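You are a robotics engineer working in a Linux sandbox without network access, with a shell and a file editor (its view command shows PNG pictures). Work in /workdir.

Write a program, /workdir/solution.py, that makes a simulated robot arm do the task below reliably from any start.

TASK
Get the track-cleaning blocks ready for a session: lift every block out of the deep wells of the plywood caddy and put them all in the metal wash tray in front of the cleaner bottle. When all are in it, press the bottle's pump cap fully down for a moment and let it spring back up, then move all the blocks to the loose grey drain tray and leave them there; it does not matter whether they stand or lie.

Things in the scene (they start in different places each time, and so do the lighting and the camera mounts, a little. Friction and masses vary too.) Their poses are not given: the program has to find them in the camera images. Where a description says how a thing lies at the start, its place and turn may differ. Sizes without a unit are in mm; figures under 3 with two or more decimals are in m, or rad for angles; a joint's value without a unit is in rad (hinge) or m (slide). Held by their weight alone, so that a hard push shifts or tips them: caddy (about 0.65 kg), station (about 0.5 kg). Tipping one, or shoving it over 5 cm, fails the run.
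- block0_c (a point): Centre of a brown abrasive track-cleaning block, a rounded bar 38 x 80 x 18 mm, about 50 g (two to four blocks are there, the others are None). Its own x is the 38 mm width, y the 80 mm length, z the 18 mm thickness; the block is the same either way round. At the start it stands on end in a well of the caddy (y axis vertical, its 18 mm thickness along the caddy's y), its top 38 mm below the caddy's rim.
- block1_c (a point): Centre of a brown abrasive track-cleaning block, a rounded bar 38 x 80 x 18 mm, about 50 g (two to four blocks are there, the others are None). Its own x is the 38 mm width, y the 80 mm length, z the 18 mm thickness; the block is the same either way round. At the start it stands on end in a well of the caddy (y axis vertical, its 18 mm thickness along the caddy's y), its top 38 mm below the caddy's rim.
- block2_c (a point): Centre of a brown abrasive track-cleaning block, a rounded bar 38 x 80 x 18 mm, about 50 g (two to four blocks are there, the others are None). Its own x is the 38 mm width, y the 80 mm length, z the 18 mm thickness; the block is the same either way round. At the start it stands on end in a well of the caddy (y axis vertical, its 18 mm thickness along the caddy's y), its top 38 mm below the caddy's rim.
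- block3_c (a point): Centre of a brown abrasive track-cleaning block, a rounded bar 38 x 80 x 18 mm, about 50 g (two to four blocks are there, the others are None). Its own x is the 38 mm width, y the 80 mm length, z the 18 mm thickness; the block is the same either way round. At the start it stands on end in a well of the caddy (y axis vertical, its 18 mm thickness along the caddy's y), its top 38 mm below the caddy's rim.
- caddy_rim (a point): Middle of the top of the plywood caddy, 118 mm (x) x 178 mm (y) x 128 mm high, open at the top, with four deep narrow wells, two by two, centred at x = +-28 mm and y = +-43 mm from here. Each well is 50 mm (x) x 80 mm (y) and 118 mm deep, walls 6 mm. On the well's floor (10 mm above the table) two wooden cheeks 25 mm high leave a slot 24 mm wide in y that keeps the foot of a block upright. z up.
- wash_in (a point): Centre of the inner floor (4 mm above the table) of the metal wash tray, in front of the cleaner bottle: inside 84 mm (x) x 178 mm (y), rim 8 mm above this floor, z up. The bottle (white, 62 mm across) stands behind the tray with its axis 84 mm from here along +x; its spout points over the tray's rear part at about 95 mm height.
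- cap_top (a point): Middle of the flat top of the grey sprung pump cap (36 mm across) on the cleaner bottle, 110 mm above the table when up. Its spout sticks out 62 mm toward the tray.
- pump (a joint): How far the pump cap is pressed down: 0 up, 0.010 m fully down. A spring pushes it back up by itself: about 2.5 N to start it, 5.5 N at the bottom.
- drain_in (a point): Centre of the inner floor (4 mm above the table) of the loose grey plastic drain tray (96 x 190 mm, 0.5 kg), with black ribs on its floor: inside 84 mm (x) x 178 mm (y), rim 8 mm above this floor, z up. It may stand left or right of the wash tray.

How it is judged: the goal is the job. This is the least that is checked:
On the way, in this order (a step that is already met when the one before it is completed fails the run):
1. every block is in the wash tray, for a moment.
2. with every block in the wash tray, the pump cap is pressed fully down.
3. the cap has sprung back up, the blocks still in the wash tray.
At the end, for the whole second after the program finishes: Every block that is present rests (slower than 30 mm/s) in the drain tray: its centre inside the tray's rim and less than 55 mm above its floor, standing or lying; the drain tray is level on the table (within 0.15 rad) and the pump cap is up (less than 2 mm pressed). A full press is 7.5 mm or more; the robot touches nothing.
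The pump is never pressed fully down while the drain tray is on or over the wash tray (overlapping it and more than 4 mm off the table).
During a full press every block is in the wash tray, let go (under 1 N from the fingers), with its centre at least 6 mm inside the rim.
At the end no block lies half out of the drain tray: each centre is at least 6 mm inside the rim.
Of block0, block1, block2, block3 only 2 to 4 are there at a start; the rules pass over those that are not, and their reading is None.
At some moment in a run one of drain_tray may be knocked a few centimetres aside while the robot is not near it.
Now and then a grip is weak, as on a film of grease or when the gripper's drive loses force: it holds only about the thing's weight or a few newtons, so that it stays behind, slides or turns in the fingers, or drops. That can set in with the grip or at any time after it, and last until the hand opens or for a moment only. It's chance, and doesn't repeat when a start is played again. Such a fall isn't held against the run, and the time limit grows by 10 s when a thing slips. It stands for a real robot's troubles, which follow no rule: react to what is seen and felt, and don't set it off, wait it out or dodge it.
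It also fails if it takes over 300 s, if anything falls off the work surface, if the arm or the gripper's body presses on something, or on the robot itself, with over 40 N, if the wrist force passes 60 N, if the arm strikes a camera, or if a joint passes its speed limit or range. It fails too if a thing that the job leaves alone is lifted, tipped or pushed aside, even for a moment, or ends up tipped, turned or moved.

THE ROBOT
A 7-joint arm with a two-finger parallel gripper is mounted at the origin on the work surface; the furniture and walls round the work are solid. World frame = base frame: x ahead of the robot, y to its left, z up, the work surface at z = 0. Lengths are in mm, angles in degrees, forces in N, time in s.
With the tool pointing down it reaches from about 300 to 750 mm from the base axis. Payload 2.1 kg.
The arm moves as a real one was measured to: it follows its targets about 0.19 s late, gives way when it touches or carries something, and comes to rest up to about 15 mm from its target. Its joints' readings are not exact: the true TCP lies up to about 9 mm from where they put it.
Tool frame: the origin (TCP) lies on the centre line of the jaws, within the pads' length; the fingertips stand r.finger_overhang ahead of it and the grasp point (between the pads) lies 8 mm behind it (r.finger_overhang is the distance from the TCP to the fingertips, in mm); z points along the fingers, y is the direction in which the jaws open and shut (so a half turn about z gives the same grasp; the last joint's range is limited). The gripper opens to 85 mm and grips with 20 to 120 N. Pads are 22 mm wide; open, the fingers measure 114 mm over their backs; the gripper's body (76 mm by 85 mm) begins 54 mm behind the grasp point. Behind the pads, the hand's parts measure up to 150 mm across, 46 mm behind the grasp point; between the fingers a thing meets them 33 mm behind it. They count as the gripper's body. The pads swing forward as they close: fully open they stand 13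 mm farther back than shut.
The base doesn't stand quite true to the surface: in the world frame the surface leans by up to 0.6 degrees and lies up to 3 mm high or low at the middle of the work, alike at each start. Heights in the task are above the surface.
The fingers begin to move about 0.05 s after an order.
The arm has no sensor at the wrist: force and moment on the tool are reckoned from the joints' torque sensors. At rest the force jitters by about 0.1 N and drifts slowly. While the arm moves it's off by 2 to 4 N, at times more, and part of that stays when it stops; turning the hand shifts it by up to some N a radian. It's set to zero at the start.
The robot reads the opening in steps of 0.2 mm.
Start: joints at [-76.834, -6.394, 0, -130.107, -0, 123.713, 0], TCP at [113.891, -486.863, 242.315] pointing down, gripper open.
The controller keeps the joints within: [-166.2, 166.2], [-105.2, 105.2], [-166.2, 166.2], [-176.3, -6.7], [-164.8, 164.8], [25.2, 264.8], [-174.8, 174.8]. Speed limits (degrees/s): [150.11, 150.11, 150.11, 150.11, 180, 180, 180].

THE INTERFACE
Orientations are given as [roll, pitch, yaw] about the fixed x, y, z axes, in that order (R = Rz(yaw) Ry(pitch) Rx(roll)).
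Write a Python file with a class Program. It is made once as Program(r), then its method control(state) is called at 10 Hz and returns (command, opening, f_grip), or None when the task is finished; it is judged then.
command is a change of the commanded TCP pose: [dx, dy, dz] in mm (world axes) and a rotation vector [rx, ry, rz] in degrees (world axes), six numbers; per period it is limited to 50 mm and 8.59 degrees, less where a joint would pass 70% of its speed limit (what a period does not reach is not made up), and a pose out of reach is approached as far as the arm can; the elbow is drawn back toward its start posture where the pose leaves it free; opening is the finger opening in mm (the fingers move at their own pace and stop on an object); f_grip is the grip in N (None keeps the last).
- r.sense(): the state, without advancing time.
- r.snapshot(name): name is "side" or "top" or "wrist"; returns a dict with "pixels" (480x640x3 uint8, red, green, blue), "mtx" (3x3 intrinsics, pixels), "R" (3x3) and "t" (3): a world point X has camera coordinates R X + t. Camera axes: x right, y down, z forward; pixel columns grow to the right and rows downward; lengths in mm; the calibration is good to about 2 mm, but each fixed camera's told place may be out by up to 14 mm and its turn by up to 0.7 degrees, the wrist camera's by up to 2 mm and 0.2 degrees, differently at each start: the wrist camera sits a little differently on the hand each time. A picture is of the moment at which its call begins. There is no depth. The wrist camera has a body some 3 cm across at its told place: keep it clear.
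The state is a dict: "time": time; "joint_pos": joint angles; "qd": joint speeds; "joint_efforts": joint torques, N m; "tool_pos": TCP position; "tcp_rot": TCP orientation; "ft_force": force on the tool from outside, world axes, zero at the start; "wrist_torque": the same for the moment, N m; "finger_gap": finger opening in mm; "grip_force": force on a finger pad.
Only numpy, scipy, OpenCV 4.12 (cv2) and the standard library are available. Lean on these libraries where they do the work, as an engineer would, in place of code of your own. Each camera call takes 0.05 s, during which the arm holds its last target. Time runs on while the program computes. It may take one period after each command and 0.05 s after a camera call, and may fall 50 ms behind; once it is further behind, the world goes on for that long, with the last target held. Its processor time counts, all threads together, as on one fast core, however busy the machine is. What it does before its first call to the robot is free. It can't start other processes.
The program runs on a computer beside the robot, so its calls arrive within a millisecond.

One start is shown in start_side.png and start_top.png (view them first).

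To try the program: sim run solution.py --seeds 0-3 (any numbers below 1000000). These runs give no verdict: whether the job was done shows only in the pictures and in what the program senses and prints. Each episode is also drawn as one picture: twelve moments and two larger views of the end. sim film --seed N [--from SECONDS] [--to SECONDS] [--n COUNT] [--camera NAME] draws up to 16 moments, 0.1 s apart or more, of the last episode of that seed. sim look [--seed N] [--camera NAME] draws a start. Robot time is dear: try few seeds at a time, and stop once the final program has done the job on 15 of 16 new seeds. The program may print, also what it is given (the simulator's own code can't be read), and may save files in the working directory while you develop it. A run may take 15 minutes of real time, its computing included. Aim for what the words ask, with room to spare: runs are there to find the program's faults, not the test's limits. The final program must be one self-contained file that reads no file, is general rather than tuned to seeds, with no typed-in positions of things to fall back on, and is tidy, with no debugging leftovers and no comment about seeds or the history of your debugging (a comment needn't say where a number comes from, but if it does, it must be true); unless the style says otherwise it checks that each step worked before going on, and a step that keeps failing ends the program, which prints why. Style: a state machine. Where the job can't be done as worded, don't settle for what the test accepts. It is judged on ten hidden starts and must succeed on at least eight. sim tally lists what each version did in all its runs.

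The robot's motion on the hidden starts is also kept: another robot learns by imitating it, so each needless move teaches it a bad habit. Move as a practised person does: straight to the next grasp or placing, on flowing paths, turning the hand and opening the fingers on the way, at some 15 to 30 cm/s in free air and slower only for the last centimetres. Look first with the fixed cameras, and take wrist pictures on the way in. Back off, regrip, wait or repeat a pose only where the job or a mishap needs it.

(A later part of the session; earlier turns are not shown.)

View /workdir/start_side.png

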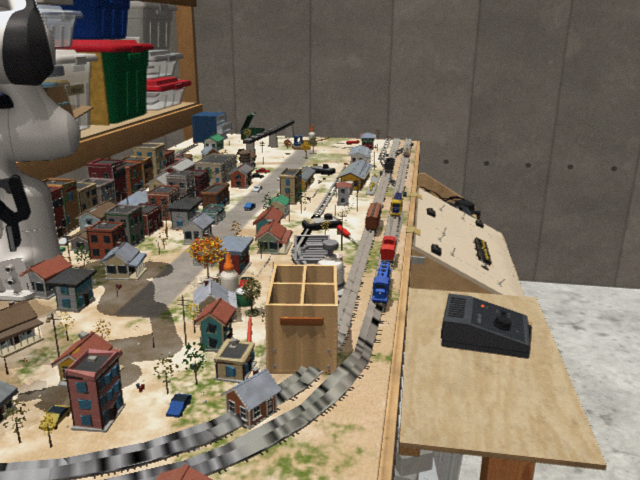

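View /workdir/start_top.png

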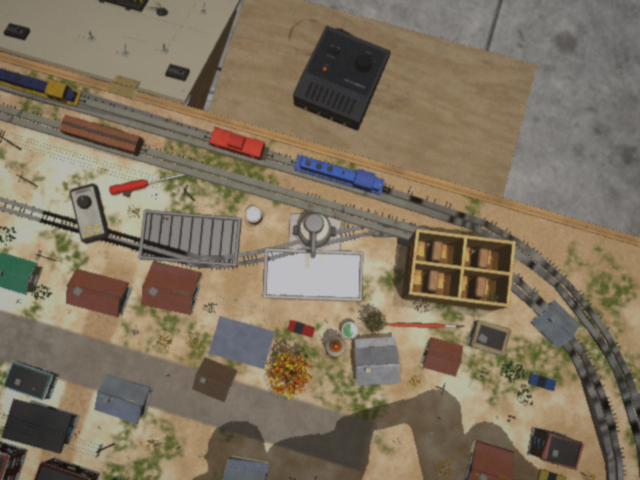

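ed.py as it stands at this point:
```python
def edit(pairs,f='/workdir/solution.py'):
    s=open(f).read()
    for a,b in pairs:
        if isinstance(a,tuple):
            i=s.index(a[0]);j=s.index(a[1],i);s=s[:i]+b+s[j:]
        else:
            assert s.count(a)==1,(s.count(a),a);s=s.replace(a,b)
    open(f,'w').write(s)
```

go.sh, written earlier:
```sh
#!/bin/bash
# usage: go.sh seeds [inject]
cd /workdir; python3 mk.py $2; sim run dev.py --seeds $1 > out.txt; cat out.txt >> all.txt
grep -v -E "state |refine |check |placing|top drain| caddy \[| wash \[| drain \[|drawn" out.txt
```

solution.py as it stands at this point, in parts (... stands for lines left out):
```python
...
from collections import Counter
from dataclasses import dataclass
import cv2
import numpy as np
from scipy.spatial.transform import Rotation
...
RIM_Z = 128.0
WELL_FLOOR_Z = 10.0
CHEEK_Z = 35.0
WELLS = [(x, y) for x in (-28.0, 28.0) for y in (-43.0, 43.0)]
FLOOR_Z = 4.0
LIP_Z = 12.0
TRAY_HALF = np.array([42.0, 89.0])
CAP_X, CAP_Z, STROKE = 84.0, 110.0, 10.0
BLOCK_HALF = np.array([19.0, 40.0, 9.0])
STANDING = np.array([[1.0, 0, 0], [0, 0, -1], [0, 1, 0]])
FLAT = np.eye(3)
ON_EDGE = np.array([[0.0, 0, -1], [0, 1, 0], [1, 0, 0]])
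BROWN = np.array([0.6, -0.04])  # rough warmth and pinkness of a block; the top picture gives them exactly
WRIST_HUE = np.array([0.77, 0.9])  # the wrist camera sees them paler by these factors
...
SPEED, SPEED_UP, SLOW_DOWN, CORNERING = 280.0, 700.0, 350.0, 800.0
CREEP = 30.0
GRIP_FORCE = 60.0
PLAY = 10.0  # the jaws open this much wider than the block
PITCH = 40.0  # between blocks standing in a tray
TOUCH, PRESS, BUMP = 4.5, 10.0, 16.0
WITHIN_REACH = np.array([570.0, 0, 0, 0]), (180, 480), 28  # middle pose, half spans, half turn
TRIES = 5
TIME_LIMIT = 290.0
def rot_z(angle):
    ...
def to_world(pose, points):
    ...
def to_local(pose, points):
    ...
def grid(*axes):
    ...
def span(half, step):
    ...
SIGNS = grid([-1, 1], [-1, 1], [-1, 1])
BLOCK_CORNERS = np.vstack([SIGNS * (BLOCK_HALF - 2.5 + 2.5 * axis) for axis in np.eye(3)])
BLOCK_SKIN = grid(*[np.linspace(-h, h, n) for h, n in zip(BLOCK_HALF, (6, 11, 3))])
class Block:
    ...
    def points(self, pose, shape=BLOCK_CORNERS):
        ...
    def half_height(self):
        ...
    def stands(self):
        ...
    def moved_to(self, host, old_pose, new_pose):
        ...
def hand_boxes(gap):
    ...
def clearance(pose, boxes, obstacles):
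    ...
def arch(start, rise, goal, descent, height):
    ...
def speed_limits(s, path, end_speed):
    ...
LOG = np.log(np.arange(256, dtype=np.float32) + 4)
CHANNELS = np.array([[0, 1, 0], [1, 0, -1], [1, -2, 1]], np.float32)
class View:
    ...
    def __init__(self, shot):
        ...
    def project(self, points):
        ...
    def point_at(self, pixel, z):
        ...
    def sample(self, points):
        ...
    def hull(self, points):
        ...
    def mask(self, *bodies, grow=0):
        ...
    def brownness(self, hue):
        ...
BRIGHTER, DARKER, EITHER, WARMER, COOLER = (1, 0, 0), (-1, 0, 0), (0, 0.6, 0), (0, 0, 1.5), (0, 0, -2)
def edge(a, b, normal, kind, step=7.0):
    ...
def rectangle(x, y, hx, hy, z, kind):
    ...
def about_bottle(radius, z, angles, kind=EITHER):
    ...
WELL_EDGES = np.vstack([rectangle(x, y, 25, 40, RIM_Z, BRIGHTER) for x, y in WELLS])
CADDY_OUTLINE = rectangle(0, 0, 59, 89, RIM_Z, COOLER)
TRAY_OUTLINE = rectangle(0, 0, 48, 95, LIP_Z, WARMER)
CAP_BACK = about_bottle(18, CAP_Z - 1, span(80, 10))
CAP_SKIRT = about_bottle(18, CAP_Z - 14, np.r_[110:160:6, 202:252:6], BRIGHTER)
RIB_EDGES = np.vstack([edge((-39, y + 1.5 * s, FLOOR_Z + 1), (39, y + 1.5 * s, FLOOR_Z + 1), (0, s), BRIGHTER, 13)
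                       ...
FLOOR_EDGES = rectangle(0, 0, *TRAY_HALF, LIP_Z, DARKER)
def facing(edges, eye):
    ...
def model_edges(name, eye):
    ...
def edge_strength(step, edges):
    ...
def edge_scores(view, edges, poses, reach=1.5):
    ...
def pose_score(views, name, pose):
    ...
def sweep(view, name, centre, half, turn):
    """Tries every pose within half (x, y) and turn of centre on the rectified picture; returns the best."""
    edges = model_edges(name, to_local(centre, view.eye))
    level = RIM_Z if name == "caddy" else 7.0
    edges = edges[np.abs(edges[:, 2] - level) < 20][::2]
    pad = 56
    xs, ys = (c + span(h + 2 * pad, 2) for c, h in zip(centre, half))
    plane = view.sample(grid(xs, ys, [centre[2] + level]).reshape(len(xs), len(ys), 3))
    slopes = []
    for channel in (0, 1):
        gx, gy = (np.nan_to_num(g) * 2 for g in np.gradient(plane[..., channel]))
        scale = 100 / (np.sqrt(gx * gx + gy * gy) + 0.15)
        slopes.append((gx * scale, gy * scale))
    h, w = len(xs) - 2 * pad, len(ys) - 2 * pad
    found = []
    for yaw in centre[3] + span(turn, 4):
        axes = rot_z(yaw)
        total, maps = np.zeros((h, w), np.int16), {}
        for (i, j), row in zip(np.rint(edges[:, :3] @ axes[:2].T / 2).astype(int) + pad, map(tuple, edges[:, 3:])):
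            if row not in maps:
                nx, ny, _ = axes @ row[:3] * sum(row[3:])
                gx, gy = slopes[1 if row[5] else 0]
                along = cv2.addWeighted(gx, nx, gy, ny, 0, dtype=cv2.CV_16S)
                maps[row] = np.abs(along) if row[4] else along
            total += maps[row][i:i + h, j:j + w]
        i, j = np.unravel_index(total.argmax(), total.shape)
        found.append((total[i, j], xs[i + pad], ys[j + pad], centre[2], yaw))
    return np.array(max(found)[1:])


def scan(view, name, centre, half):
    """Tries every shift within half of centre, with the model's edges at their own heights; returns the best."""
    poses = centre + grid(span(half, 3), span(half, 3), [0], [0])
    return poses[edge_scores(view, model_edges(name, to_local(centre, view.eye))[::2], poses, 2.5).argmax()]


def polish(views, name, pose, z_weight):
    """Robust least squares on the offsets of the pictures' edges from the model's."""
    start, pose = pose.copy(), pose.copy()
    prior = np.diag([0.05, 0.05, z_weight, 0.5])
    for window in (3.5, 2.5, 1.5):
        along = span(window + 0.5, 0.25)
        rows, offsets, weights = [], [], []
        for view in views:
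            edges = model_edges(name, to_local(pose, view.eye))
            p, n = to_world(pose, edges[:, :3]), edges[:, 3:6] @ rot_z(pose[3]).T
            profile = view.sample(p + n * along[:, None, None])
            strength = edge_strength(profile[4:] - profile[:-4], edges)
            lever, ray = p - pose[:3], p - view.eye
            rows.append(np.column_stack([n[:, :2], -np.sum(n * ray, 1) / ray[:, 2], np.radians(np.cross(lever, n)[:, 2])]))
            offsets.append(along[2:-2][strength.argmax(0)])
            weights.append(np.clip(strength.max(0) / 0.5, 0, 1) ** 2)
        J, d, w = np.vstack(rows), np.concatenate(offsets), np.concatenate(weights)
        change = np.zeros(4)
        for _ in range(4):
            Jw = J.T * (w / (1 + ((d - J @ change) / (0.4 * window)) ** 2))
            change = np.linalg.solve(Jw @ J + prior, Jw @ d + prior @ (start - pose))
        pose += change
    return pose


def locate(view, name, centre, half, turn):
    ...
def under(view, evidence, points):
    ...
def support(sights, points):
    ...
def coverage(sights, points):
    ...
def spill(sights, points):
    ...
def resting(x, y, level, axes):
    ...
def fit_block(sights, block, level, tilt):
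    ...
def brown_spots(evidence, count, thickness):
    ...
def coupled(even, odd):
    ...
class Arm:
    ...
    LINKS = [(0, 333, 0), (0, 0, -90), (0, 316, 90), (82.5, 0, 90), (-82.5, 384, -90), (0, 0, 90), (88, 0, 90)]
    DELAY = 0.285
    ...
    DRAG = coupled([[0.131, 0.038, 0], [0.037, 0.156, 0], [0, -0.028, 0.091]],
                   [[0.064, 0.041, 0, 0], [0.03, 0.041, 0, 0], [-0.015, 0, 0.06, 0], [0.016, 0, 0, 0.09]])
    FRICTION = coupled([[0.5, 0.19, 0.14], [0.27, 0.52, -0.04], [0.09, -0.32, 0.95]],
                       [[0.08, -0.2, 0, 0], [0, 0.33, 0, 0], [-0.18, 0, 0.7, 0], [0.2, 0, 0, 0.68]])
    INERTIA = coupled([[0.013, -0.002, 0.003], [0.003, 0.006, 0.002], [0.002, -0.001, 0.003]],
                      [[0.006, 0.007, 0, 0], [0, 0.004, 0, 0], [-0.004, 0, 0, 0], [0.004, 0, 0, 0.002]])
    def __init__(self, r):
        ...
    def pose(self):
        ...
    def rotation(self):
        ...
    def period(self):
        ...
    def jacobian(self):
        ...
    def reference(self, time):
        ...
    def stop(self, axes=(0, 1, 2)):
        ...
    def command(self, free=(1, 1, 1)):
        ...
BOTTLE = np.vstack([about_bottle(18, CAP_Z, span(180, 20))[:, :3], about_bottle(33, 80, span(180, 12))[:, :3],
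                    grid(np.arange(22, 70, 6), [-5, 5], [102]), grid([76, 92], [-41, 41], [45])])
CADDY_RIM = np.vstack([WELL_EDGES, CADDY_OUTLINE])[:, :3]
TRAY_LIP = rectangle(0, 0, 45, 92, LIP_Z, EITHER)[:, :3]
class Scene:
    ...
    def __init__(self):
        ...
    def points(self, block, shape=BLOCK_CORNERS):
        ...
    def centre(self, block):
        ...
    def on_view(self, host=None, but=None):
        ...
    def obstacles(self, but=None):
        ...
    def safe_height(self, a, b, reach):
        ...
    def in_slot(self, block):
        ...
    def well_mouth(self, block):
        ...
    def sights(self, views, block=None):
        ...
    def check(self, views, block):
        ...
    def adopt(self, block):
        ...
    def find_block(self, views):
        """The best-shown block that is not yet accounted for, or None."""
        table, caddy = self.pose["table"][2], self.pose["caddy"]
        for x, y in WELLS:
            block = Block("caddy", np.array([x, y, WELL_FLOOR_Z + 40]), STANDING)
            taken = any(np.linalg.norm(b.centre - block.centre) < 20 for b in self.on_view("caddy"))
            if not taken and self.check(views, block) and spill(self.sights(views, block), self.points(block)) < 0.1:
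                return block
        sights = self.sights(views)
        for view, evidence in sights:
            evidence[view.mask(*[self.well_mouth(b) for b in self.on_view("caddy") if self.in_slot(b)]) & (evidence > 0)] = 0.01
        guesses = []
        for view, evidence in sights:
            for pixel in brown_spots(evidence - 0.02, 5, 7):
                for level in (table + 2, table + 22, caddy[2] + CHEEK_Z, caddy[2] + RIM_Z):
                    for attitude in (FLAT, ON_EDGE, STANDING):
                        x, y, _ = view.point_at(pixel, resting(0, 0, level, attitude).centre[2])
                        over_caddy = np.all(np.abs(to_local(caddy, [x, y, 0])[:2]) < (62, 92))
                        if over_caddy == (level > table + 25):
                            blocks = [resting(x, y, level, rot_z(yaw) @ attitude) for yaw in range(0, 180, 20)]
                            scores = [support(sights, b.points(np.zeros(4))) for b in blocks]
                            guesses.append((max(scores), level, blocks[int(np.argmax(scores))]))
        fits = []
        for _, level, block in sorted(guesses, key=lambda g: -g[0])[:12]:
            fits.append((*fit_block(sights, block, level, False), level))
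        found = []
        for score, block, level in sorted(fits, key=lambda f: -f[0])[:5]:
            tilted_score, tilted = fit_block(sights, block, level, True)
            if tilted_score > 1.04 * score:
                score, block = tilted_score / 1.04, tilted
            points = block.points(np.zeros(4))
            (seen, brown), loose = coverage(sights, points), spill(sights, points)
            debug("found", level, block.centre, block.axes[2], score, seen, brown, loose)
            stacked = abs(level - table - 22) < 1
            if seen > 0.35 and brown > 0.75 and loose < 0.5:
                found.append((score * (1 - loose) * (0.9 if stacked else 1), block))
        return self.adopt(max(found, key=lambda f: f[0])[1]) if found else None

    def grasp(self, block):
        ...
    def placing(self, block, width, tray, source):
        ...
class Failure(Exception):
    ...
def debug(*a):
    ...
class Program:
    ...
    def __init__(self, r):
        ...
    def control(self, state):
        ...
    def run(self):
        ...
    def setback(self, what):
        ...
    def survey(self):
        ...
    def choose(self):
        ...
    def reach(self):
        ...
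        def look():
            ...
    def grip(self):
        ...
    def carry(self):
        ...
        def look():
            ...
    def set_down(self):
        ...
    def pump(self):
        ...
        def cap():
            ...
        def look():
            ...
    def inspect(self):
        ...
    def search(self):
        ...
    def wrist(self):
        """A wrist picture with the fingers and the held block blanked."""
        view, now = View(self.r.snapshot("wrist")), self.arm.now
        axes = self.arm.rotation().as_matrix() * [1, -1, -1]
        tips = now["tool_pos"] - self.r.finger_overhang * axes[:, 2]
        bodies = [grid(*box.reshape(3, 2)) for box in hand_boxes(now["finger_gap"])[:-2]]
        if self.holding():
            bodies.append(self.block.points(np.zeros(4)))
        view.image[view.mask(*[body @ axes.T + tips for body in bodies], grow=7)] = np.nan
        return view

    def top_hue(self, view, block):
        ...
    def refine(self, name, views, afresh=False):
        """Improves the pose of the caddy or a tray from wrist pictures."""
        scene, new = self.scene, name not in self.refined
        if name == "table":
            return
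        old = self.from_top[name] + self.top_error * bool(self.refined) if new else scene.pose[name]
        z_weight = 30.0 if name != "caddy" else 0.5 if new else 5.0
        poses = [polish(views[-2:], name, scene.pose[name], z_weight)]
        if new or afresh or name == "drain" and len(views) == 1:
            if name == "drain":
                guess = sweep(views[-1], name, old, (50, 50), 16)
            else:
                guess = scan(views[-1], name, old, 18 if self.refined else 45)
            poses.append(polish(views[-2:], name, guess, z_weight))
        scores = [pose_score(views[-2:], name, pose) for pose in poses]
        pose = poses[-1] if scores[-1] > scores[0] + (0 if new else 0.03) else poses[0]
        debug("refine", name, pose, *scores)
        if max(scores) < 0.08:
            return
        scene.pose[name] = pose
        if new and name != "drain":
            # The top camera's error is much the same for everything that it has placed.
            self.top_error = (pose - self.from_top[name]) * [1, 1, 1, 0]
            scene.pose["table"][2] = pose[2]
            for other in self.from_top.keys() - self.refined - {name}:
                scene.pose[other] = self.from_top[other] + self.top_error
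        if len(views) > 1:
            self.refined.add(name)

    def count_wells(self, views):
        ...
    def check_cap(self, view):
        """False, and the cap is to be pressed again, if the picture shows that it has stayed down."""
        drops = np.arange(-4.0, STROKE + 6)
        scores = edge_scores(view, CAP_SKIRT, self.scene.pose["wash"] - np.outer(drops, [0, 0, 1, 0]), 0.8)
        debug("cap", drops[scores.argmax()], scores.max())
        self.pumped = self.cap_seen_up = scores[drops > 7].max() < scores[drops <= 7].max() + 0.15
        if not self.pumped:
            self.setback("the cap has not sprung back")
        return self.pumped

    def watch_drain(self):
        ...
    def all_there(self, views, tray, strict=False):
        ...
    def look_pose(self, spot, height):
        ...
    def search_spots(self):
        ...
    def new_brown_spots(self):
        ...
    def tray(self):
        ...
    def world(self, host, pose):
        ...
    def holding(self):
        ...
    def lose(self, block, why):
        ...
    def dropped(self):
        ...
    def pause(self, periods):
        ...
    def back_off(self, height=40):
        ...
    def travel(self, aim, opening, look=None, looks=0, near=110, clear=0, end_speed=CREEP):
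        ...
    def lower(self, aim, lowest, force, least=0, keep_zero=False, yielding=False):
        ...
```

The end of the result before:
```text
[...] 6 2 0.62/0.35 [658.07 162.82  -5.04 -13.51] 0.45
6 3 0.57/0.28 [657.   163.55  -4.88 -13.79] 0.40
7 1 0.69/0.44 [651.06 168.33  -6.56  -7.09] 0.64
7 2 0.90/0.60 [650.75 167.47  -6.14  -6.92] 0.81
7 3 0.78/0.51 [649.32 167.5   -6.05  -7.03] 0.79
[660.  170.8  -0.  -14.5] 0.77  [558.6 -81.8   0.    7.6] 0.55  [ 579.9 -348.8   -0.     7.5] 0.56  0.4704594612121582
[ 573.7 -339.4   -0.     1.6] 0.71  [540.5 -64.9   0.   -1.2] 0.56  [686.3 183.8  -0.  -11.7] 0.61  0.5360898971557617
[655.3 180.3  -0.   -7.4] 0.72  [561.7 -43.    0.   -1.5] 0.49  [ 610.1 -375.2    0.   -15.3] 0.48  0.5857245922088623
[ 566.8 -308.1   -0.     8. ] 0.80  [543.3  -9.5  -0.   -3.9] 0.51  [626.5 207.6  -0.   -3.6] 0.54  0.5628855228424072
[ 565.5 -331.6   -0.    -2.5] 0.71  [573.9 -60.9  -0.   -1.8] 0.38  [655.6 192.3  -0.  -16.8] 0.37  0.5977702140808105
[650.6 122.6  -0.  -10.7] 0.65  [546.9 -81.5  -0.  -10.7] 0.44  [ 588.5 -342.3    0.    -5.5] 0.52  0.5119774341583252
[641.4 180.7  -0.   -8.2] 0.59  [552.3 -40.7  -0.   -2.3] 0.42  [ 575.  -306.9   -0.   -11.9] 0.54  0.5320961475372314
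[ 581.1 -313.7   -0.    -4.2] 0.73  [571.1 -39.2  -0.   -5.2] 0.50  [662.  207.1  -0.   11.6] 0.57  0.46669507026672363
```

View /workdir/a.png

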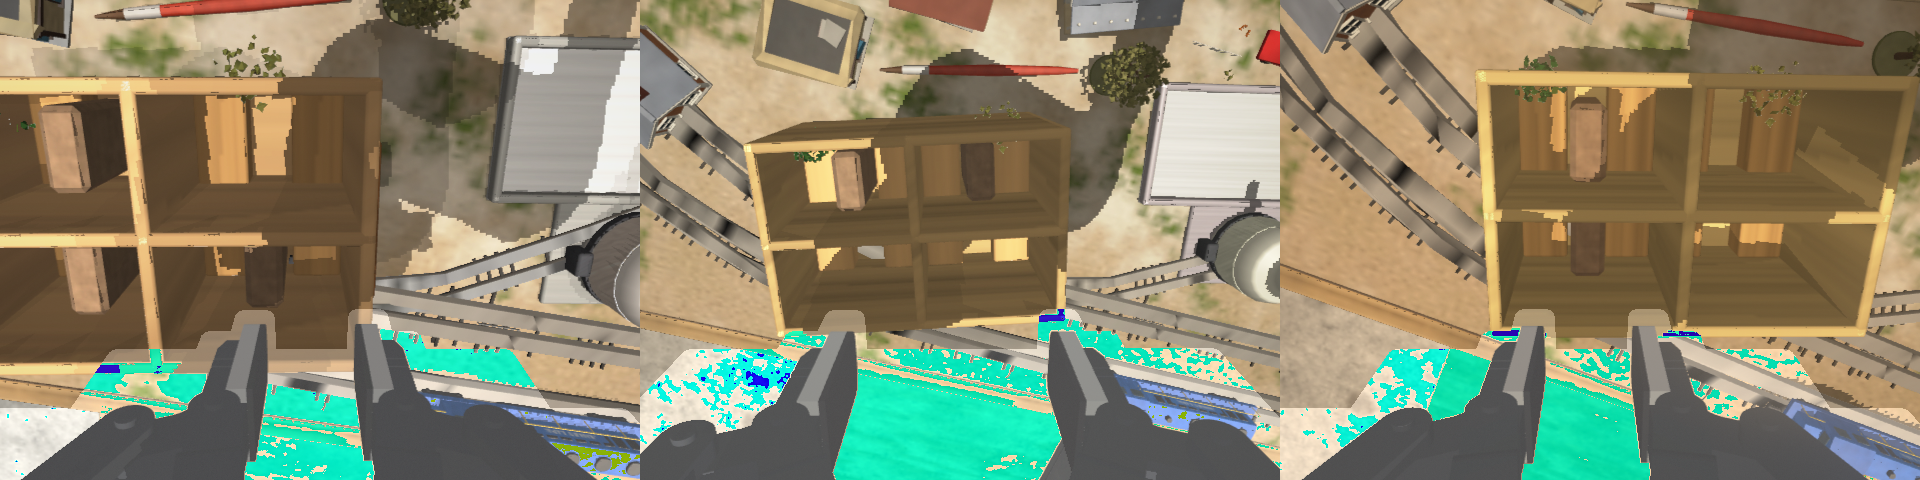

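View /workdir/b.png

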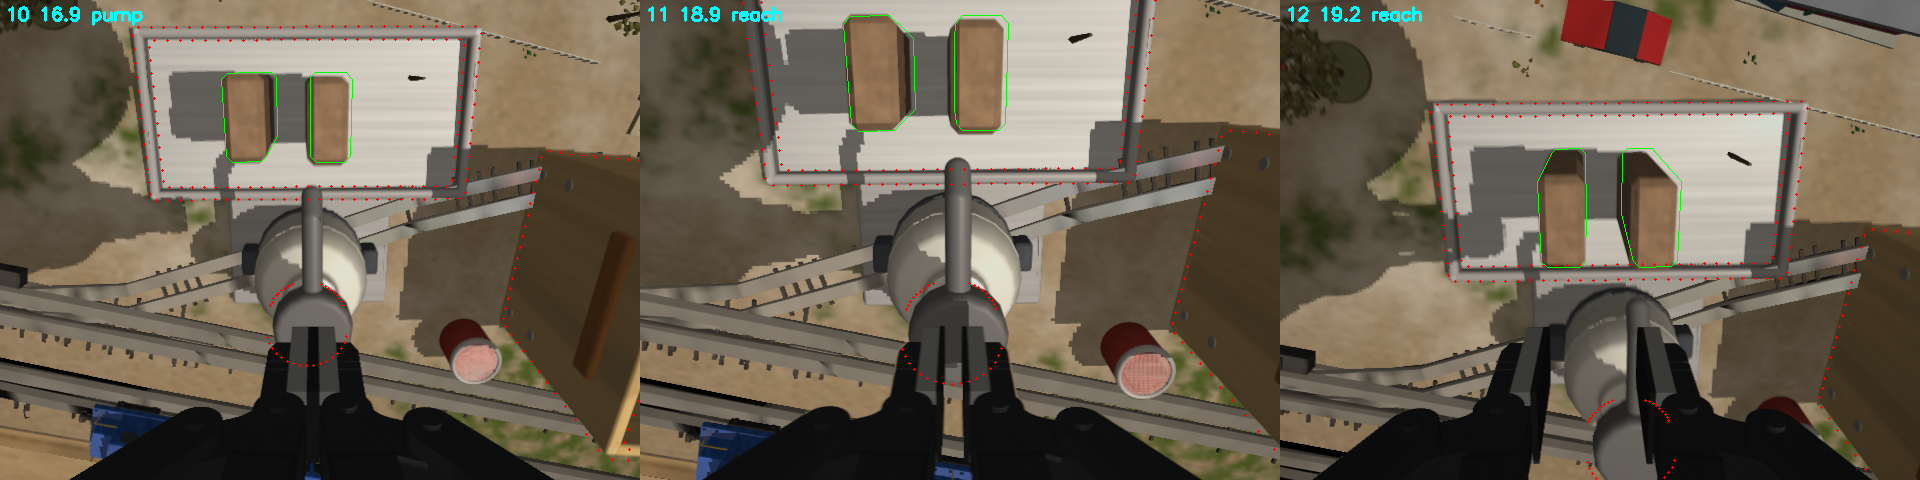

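```bash
cd /workdir; python3 - <<'E'
from ed import edit
edit([
(("    poses = centre + grid(span(half, 3)","def polish"),'''    found = []
    for middle in centre + grid(span(half - 15, 30), span(half - 15, 30), [0], [0]):
        poses = middle + grid(span(15, 3), span(15, 3), [0], [0])
        scores = edge_scores(view, model_edges(name, to_local(middle, view.eye))[::2], poses, 2.5)
        found.append((scores.max(), *poses[scores.argmax()]))
    return np.array(max(found)[1:])


'''),
("18 if self.refined else 45","15 if self.refined else 45"),
(("        bodies = [grid(*box","        return view\n"),'''        light, warm, _ = cv2.split(view.image)
        hand = view.mask(*[grid(*box.reshape(3, 2)) @ axes.T + tips for box in hand_boxes(now["finger_gap"])[:-2]], grow=5)
        hand &= (light < 3.3) | (light < 4.6) & (warm < 0.2)
        if self.holding():
            hand |= view.mask(self.block.points(np.zeros(4)) @ axes.T + tips, grow=10)
        view.image[cv2.dilate(hand.astype(np.uint8), np.ones((7, 7))) > 0] = np.nan
'''),
("scores[drops > 7].max() < scores[drops <= 7].max() + 0.15","scores[drops <= 7].max() > 0.1 or scores[drops > 7].max() < 0.3"),
('debug("cap", drops[scores.argmax()], scores.max())','debug("cap", drops[scores.argmax()], scores.max(), scores[drops <= 7].max())'),
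])
E
./go.sh 1,3,4,5
```

```text
seed 1: ran (34.92 s, 0.07 s of it while the program computed)
  peaks (forces smoothed over 0.04 s; joint_speed as a share of its limit): {'wrist_N': 13.22, 'joint_speed': 0.35}
  printed:
    record 10
      0.1 [ 0.71 -0.07  0.88 -0.28  0.7  -0.07  0.87 -0.27] 2
      4.5 grip [ 0.86 -0.95  3.21 -0.41] 0.00
    4.5 s: the fingers missed the block
      6.9 grip [ 0.26 -1.08 -4.97  0.45] 15.73
      10.9 set [ 1.02 -0.68 -1.5   0.06] True
      14.7 grip [ 1.44 -0.76 -4.09  0.15] 15.73
      18.4 set [ 0.98 -0.38 -2.44 -0.03] True
      21.2 press True 10.16 [ -1.34  -0.06 -10.16   0.08]
      21.7 cap 3.00 0.33 0.33
      23.0 grip [-3.66  0.56 -1.84  0.18] 16.56
      26.2 set [ 0.64 -0.58 -2.47 -0.06] True
      28.9 grip [-0.11 -0.04  0.82  0.03] 16.77
      31.8 set [-0.05 -0.02 -1.21 -0.09] True
    Done: all 2 blocks are washed and in the drain tray.
seed 3: ran (8.87 s, 0.07 s of it while the program computed)
  peaks (forces smoothed over 0.04 s; joint_speed as a share of its limit): {'wrist_N': 13.13, 'joint_speed': 0.27}
  printed:
    record 9
      0.1 [ 0.59 -0.02  0.59 -0.01  0.76 -0.14  0.75 -0.18] 2
      2.5 RECOUNT False [-28. -43.  50.]
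      2.5 RECOUNT False [-28.  43.  50.]
      5.5 press True 12.67 [ -0.18  -1.5  -12.67  -0.36]
    Done: all 0 blocks are washed and in the drain tray.
seed 4: ran (87.73 s, 1.68 s of it while the program computed)
  peaks (forces smoothed over 0.04 s; joint_speed as a share of its limit): {'wrist_N': 14.67, 'joint_speed': 0.48}
  printed:
    record 11
      0.1 [ 0.62 -0.05  0.62 -0.06  0.62 -0.06  0.62 -0.06] 4
      5.4 grip [ 2.21 -1.36 -3.82 -0.38] 15.94
      8.7 set [1.16 0.18 1.82 0.17] True
      12.1 grip [ 1.81  0.01 -2.72 -0.05] 15.73
      15.4 set [ 1.36  0.11  0.73 -0.04] True
      19.0 grip [ 1.8   0.01 -4.13  0.03] 15.73
      22.4 set [ 1.37  0.43  1.52 -0.01] True
      25.9 grip [ 1.39  0.08 -3.31 -0.19] 15.73
      29.3 set [ 1.55  0.16  0.65 -0.03] True
    30.5 s: a block has moved in the wash tray
      33.0 found -3.69 [571.26  -6.66  37.83] [0.1  0.99 0.  ] 2010.20 1.03 0.76 0.00
      33.0 found -3.69 [569.23  -6.98  37.13] [-0.05  1.    0.  ] 2015.06 1.03 0.76 0.00
      33.0 found -3.69 [569.35  -6.64  37.13] [-0.05  1.   -0.  ] 2011.45 1.03 0.76 0.00
      33.0 found 16.31 [567.8   -8.52  57.41] [ 0.06  1.   -0.04] 1578.58 1.01 0.69 0.00
      33.0 found 16.31 [567.64  -8.27  57.27] [ 0.06  1.   -0.02] 1566.57 1.02 0.68 0.00
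      35.7 press True 6.84 [-0.62 -1.26 -6.84  0.07]
      36.4 cap 13.00 0.37 0.33
      38.7 grip [-1.71  1.87 -0.67 -0.68] 36.85
      42.3 set [-0.37 -0.54  1.22  0.76] True
    43.8 s: a block is not where it was
      46.5 found -3.69 [563.98 -85.65  37.28] [ 0.05  1.   -0.03] 1941.09 1.03 0.75 0.00
      46.5 found -3.69 [564.91 -85.92  37.48] [ 0.08  1.   -0.  ] 1934.10 1.03 0.75 0.00
      46.5 found -3.69 [563.83 -87.17  37.29] [-0.05  1.   -0.02] 1930.51 1.03 0.75 0.00
      46.5 found 16.31 [563.45 -85.81  57.14] [0.05 1.   0.  ] 1453.00 1.03 0.67 0.00
      46.5 found 16.31 [563.57 -87.99  57.14] [0.05 1.   0.  ] 1412.65 1.03 0.66 0.00
      46.7 found -3.69 [568.65  -1.58  37.74] [-0.06  0.99  0.16] 1917.87 1.04 0.74 0.01
      46.7 found -3.69 [834.88 259.38  15.31] [1. 0. 0.] 879.54 0.17 0.96 0.02
      46.7 found 16.31 [819.08 247.54  35.31] [1. 0. 0.] 875.78 0.14 0.94 0.00
      46.7 found -3.69 [843.28 257.8    5.31] [0. 0. 1.] 875.54 0.15 0.92 0.00
      46.7 found 16.31 [828.48 245.96  25.31] [0. 0. 1.] 862.63 0.13 0.92 0.00
      46.8 spots
      48.5 found -3.69 [569.15  -6.38  37.42] [ 0.05  1.   -0.05] 1351.79 1.03 0.68 0.00
      48.5 found -3.69 [569.12  -7.82  37.12] [0.05 1.   0.  ] 1155.56 1.03 0.65 0.00
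      48.5 found 16.31 [843.87 232.82  25.31] [0. 0. 1.] 884.04 0.13 0.97 0.05
      48.5 found -3.69 [858.49 246.47   5.31] [0. 0. 1.] 876.52 0.14 0.96 0.04
      48.5 found 16.31 [818.19 221.2   56.31] [0. 1. 0.] 757.95 0.10 0.94 0.04
      48.6 spots
      51.3 found -3.69 [ 673.46 -305.56   22.12] [0.97 0.17 0.16] 3078.48 1.05 0.86 0.29
      51.3 found -3.69 [ 673.84 -303.7    22.12] [0.97 0.17 0.16] 3057.21 1.04 0.86 0.28
      51.3 found -3.69 [ 674.34 -306.71   17.77] [ 0.99 -0.05  0.15] 2990.20 1.04 0.86 0.28
      51.3 found -3.69 [ 671.27 -311.35   24.72] [0.91 0.24 0.34] 2975.79 1.05 0.86 0.29
      51.3 found -3.69 [ 670.86 -315.36   18.02] [ 0.98 -0.05  0.17] 2781.03 1.05 0.85 0.30
      51.3 adopted table [ 673.84 -303.7    27.81] [0.97 0.17 0.16]
    52.3 s: a block is not where it was
      54.5 found -3.69 [565.16 -85.86  37.12] [ 0.05  1.   -0.  ] 1890.35 1.03 0.75 0.00
      54.5 found -3.69 [566.46 -86.05  37.86] [ 0.1   0.99 -0.01] 1899.71 1.04 0.75 0.00
      54.5 found -3.69 [565.22 -85.57  37.14] [ 0.05  1.   -0.  ] 1885.19 1.04 0.75 0.00
      54.5 found 16.31 [563.03 -85.52  57.13] [0.05 1.   0.  ] 1385.55 1.03 0.67 0.00
      54.5 found 16.31 [563.37 -84.84  57.29] [0.05 1.   0.03] 1402.65 1.02 0.67 0.00
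      56.4 grip [-1.34 -1.33 -0.95  0.02] 16.77
      59.4 set [0.52 0.17 1.41 0.  ] True
    60.8 s: a block is not where it was
      63.4 found -3.69 [567.25 -44.26  37.13] [ 0.05  1.   -0.  ] 1981.66 1.03 0.76 0.00
      63.4 found -3.69 [566.06 -44.2   37.13] [-0.05  1.    0.  ] 1979.07 1.03 0.76 0.00
      63.4 found -3.69 [566.3  -44.88  37.13] [ 0.05  1.   -0.  ] 1984.32 1.03 0.76 0.00
      63.4 found 16.31 [564.99 -43.55  57.14] [0.05 1.   0.  ] 1470.29 1.03 0.67 0.00
      63.4 found 16.31 [566.48 -43.08  57.85] [0.1  0.99 0.01] 1437.73 1.03 0.67 0.00
      65.2 grip [-1.6  -1.1   1.85 -0.09] 16.97
      69.6 set [ 1.86  1.39 -0.75 -0.4 ] True
    71.1 s: a block is not where it was
      74.5 found -3.69 [ 676.87 -303.23   21.95] [ 0.93 -0.15  0.33] 3319.74 1.05 0.88 0.28
      74.5 found -3.69 [ 676.44 -302.37   23.76] [ 0.91 -0.21  0.36] 3345.46 1.04 0.87 0.23
      74.5 found -3.69 [ 674.92 -305.17   26.17] [ 0.9  -0.28  0.34] 3371.61 1.04 0.87 0.24
      74.5 found -3.69 [ 675.1  -301.72   27.25] [0.93 0.32 0.16] 3468.17 1.04 0.88 0.25
      74.5 found -3.69 [ 674.94 -305.46   23.92] [0.96 0.22 0.15] 3438.03 1.04 0.88 0.25
      74.5 adopted table [ 675.1  -301.72   32.93] [0.93 0.32 0.16]
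      77.4 grip [-2.2  -2.53 -1.09  0.71] 0.00
    77.4 s: the fingers missed the block
      79.7 grip [ 1.91 -3.01  2.01  0.19] 0.00
    79.7 s: the fingers missed the block
      82.0 grip [-0.99 -0.09  2.74  0.  ] 0.00
    82.0 s: the fingers missed the block
      84.2 grip [ 0.76 -0.07  3.21  0.01] 0.00
    84.2 s: the fingers missed the block
      86.4 grip [-0.86  0.29  1.98 -0.01] 0.00
    86.4 s: the fingers missed the block
    Stopped: the fingers missed the block, 5 times
seed 5: ran (45.1 s, 0.1 s of it while the program computed)
  peaks (forces smoothed over 0.04 s; joint_speed as a share of its limit): {'wrist_N': 11.54, 'joint_speed': 0.37}
  printed:
    record 8
      0.1 [ 0.69 -0.05  0.68 -0.04  0.68 -0.32  0.69 -0.05] 3
      4.4 grip [ 0.63 -2.68 -5.12  0.1 ] 15.73
      7.8 set [ 0.52 -0.41 -1.29  0.09] True
      11.4 grip [ 1.82 -0.27 -6.5   0.29] 15.73
      14.8 set [ 1.62 -0.79 -0.16  0.01] True
      18.5 grip [ 2.59 -0.16 -4.82  0.17] 15.73
      21.7 set [ 0.49 -0.15  4.35  0.03] True
      24.4 press True 10.25 [ -0.82  -0.2  -10.25   0.04]
      24.9 cap 12.00 0.44 0.43
      26.3 grip [-3.47 -0.26 -1.57  0.15] 16.77
      29.6 set [ 0.47 -0.06 -2.04 -0.22] True
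      32.5 grip [-1.16 -1.06 -1.94  0.02] 16.56
      36.0 set [ 0.66  0.03 -1.74 -0.17] True
      39.0 grip [-1.25  0.21 -3.83  0.08] 16.97
      42.2 set [ 0.25 -0.25 -1.25 -0.16] True
    Done: all 3 blocks are washed and in the drain tray.
4 run
```

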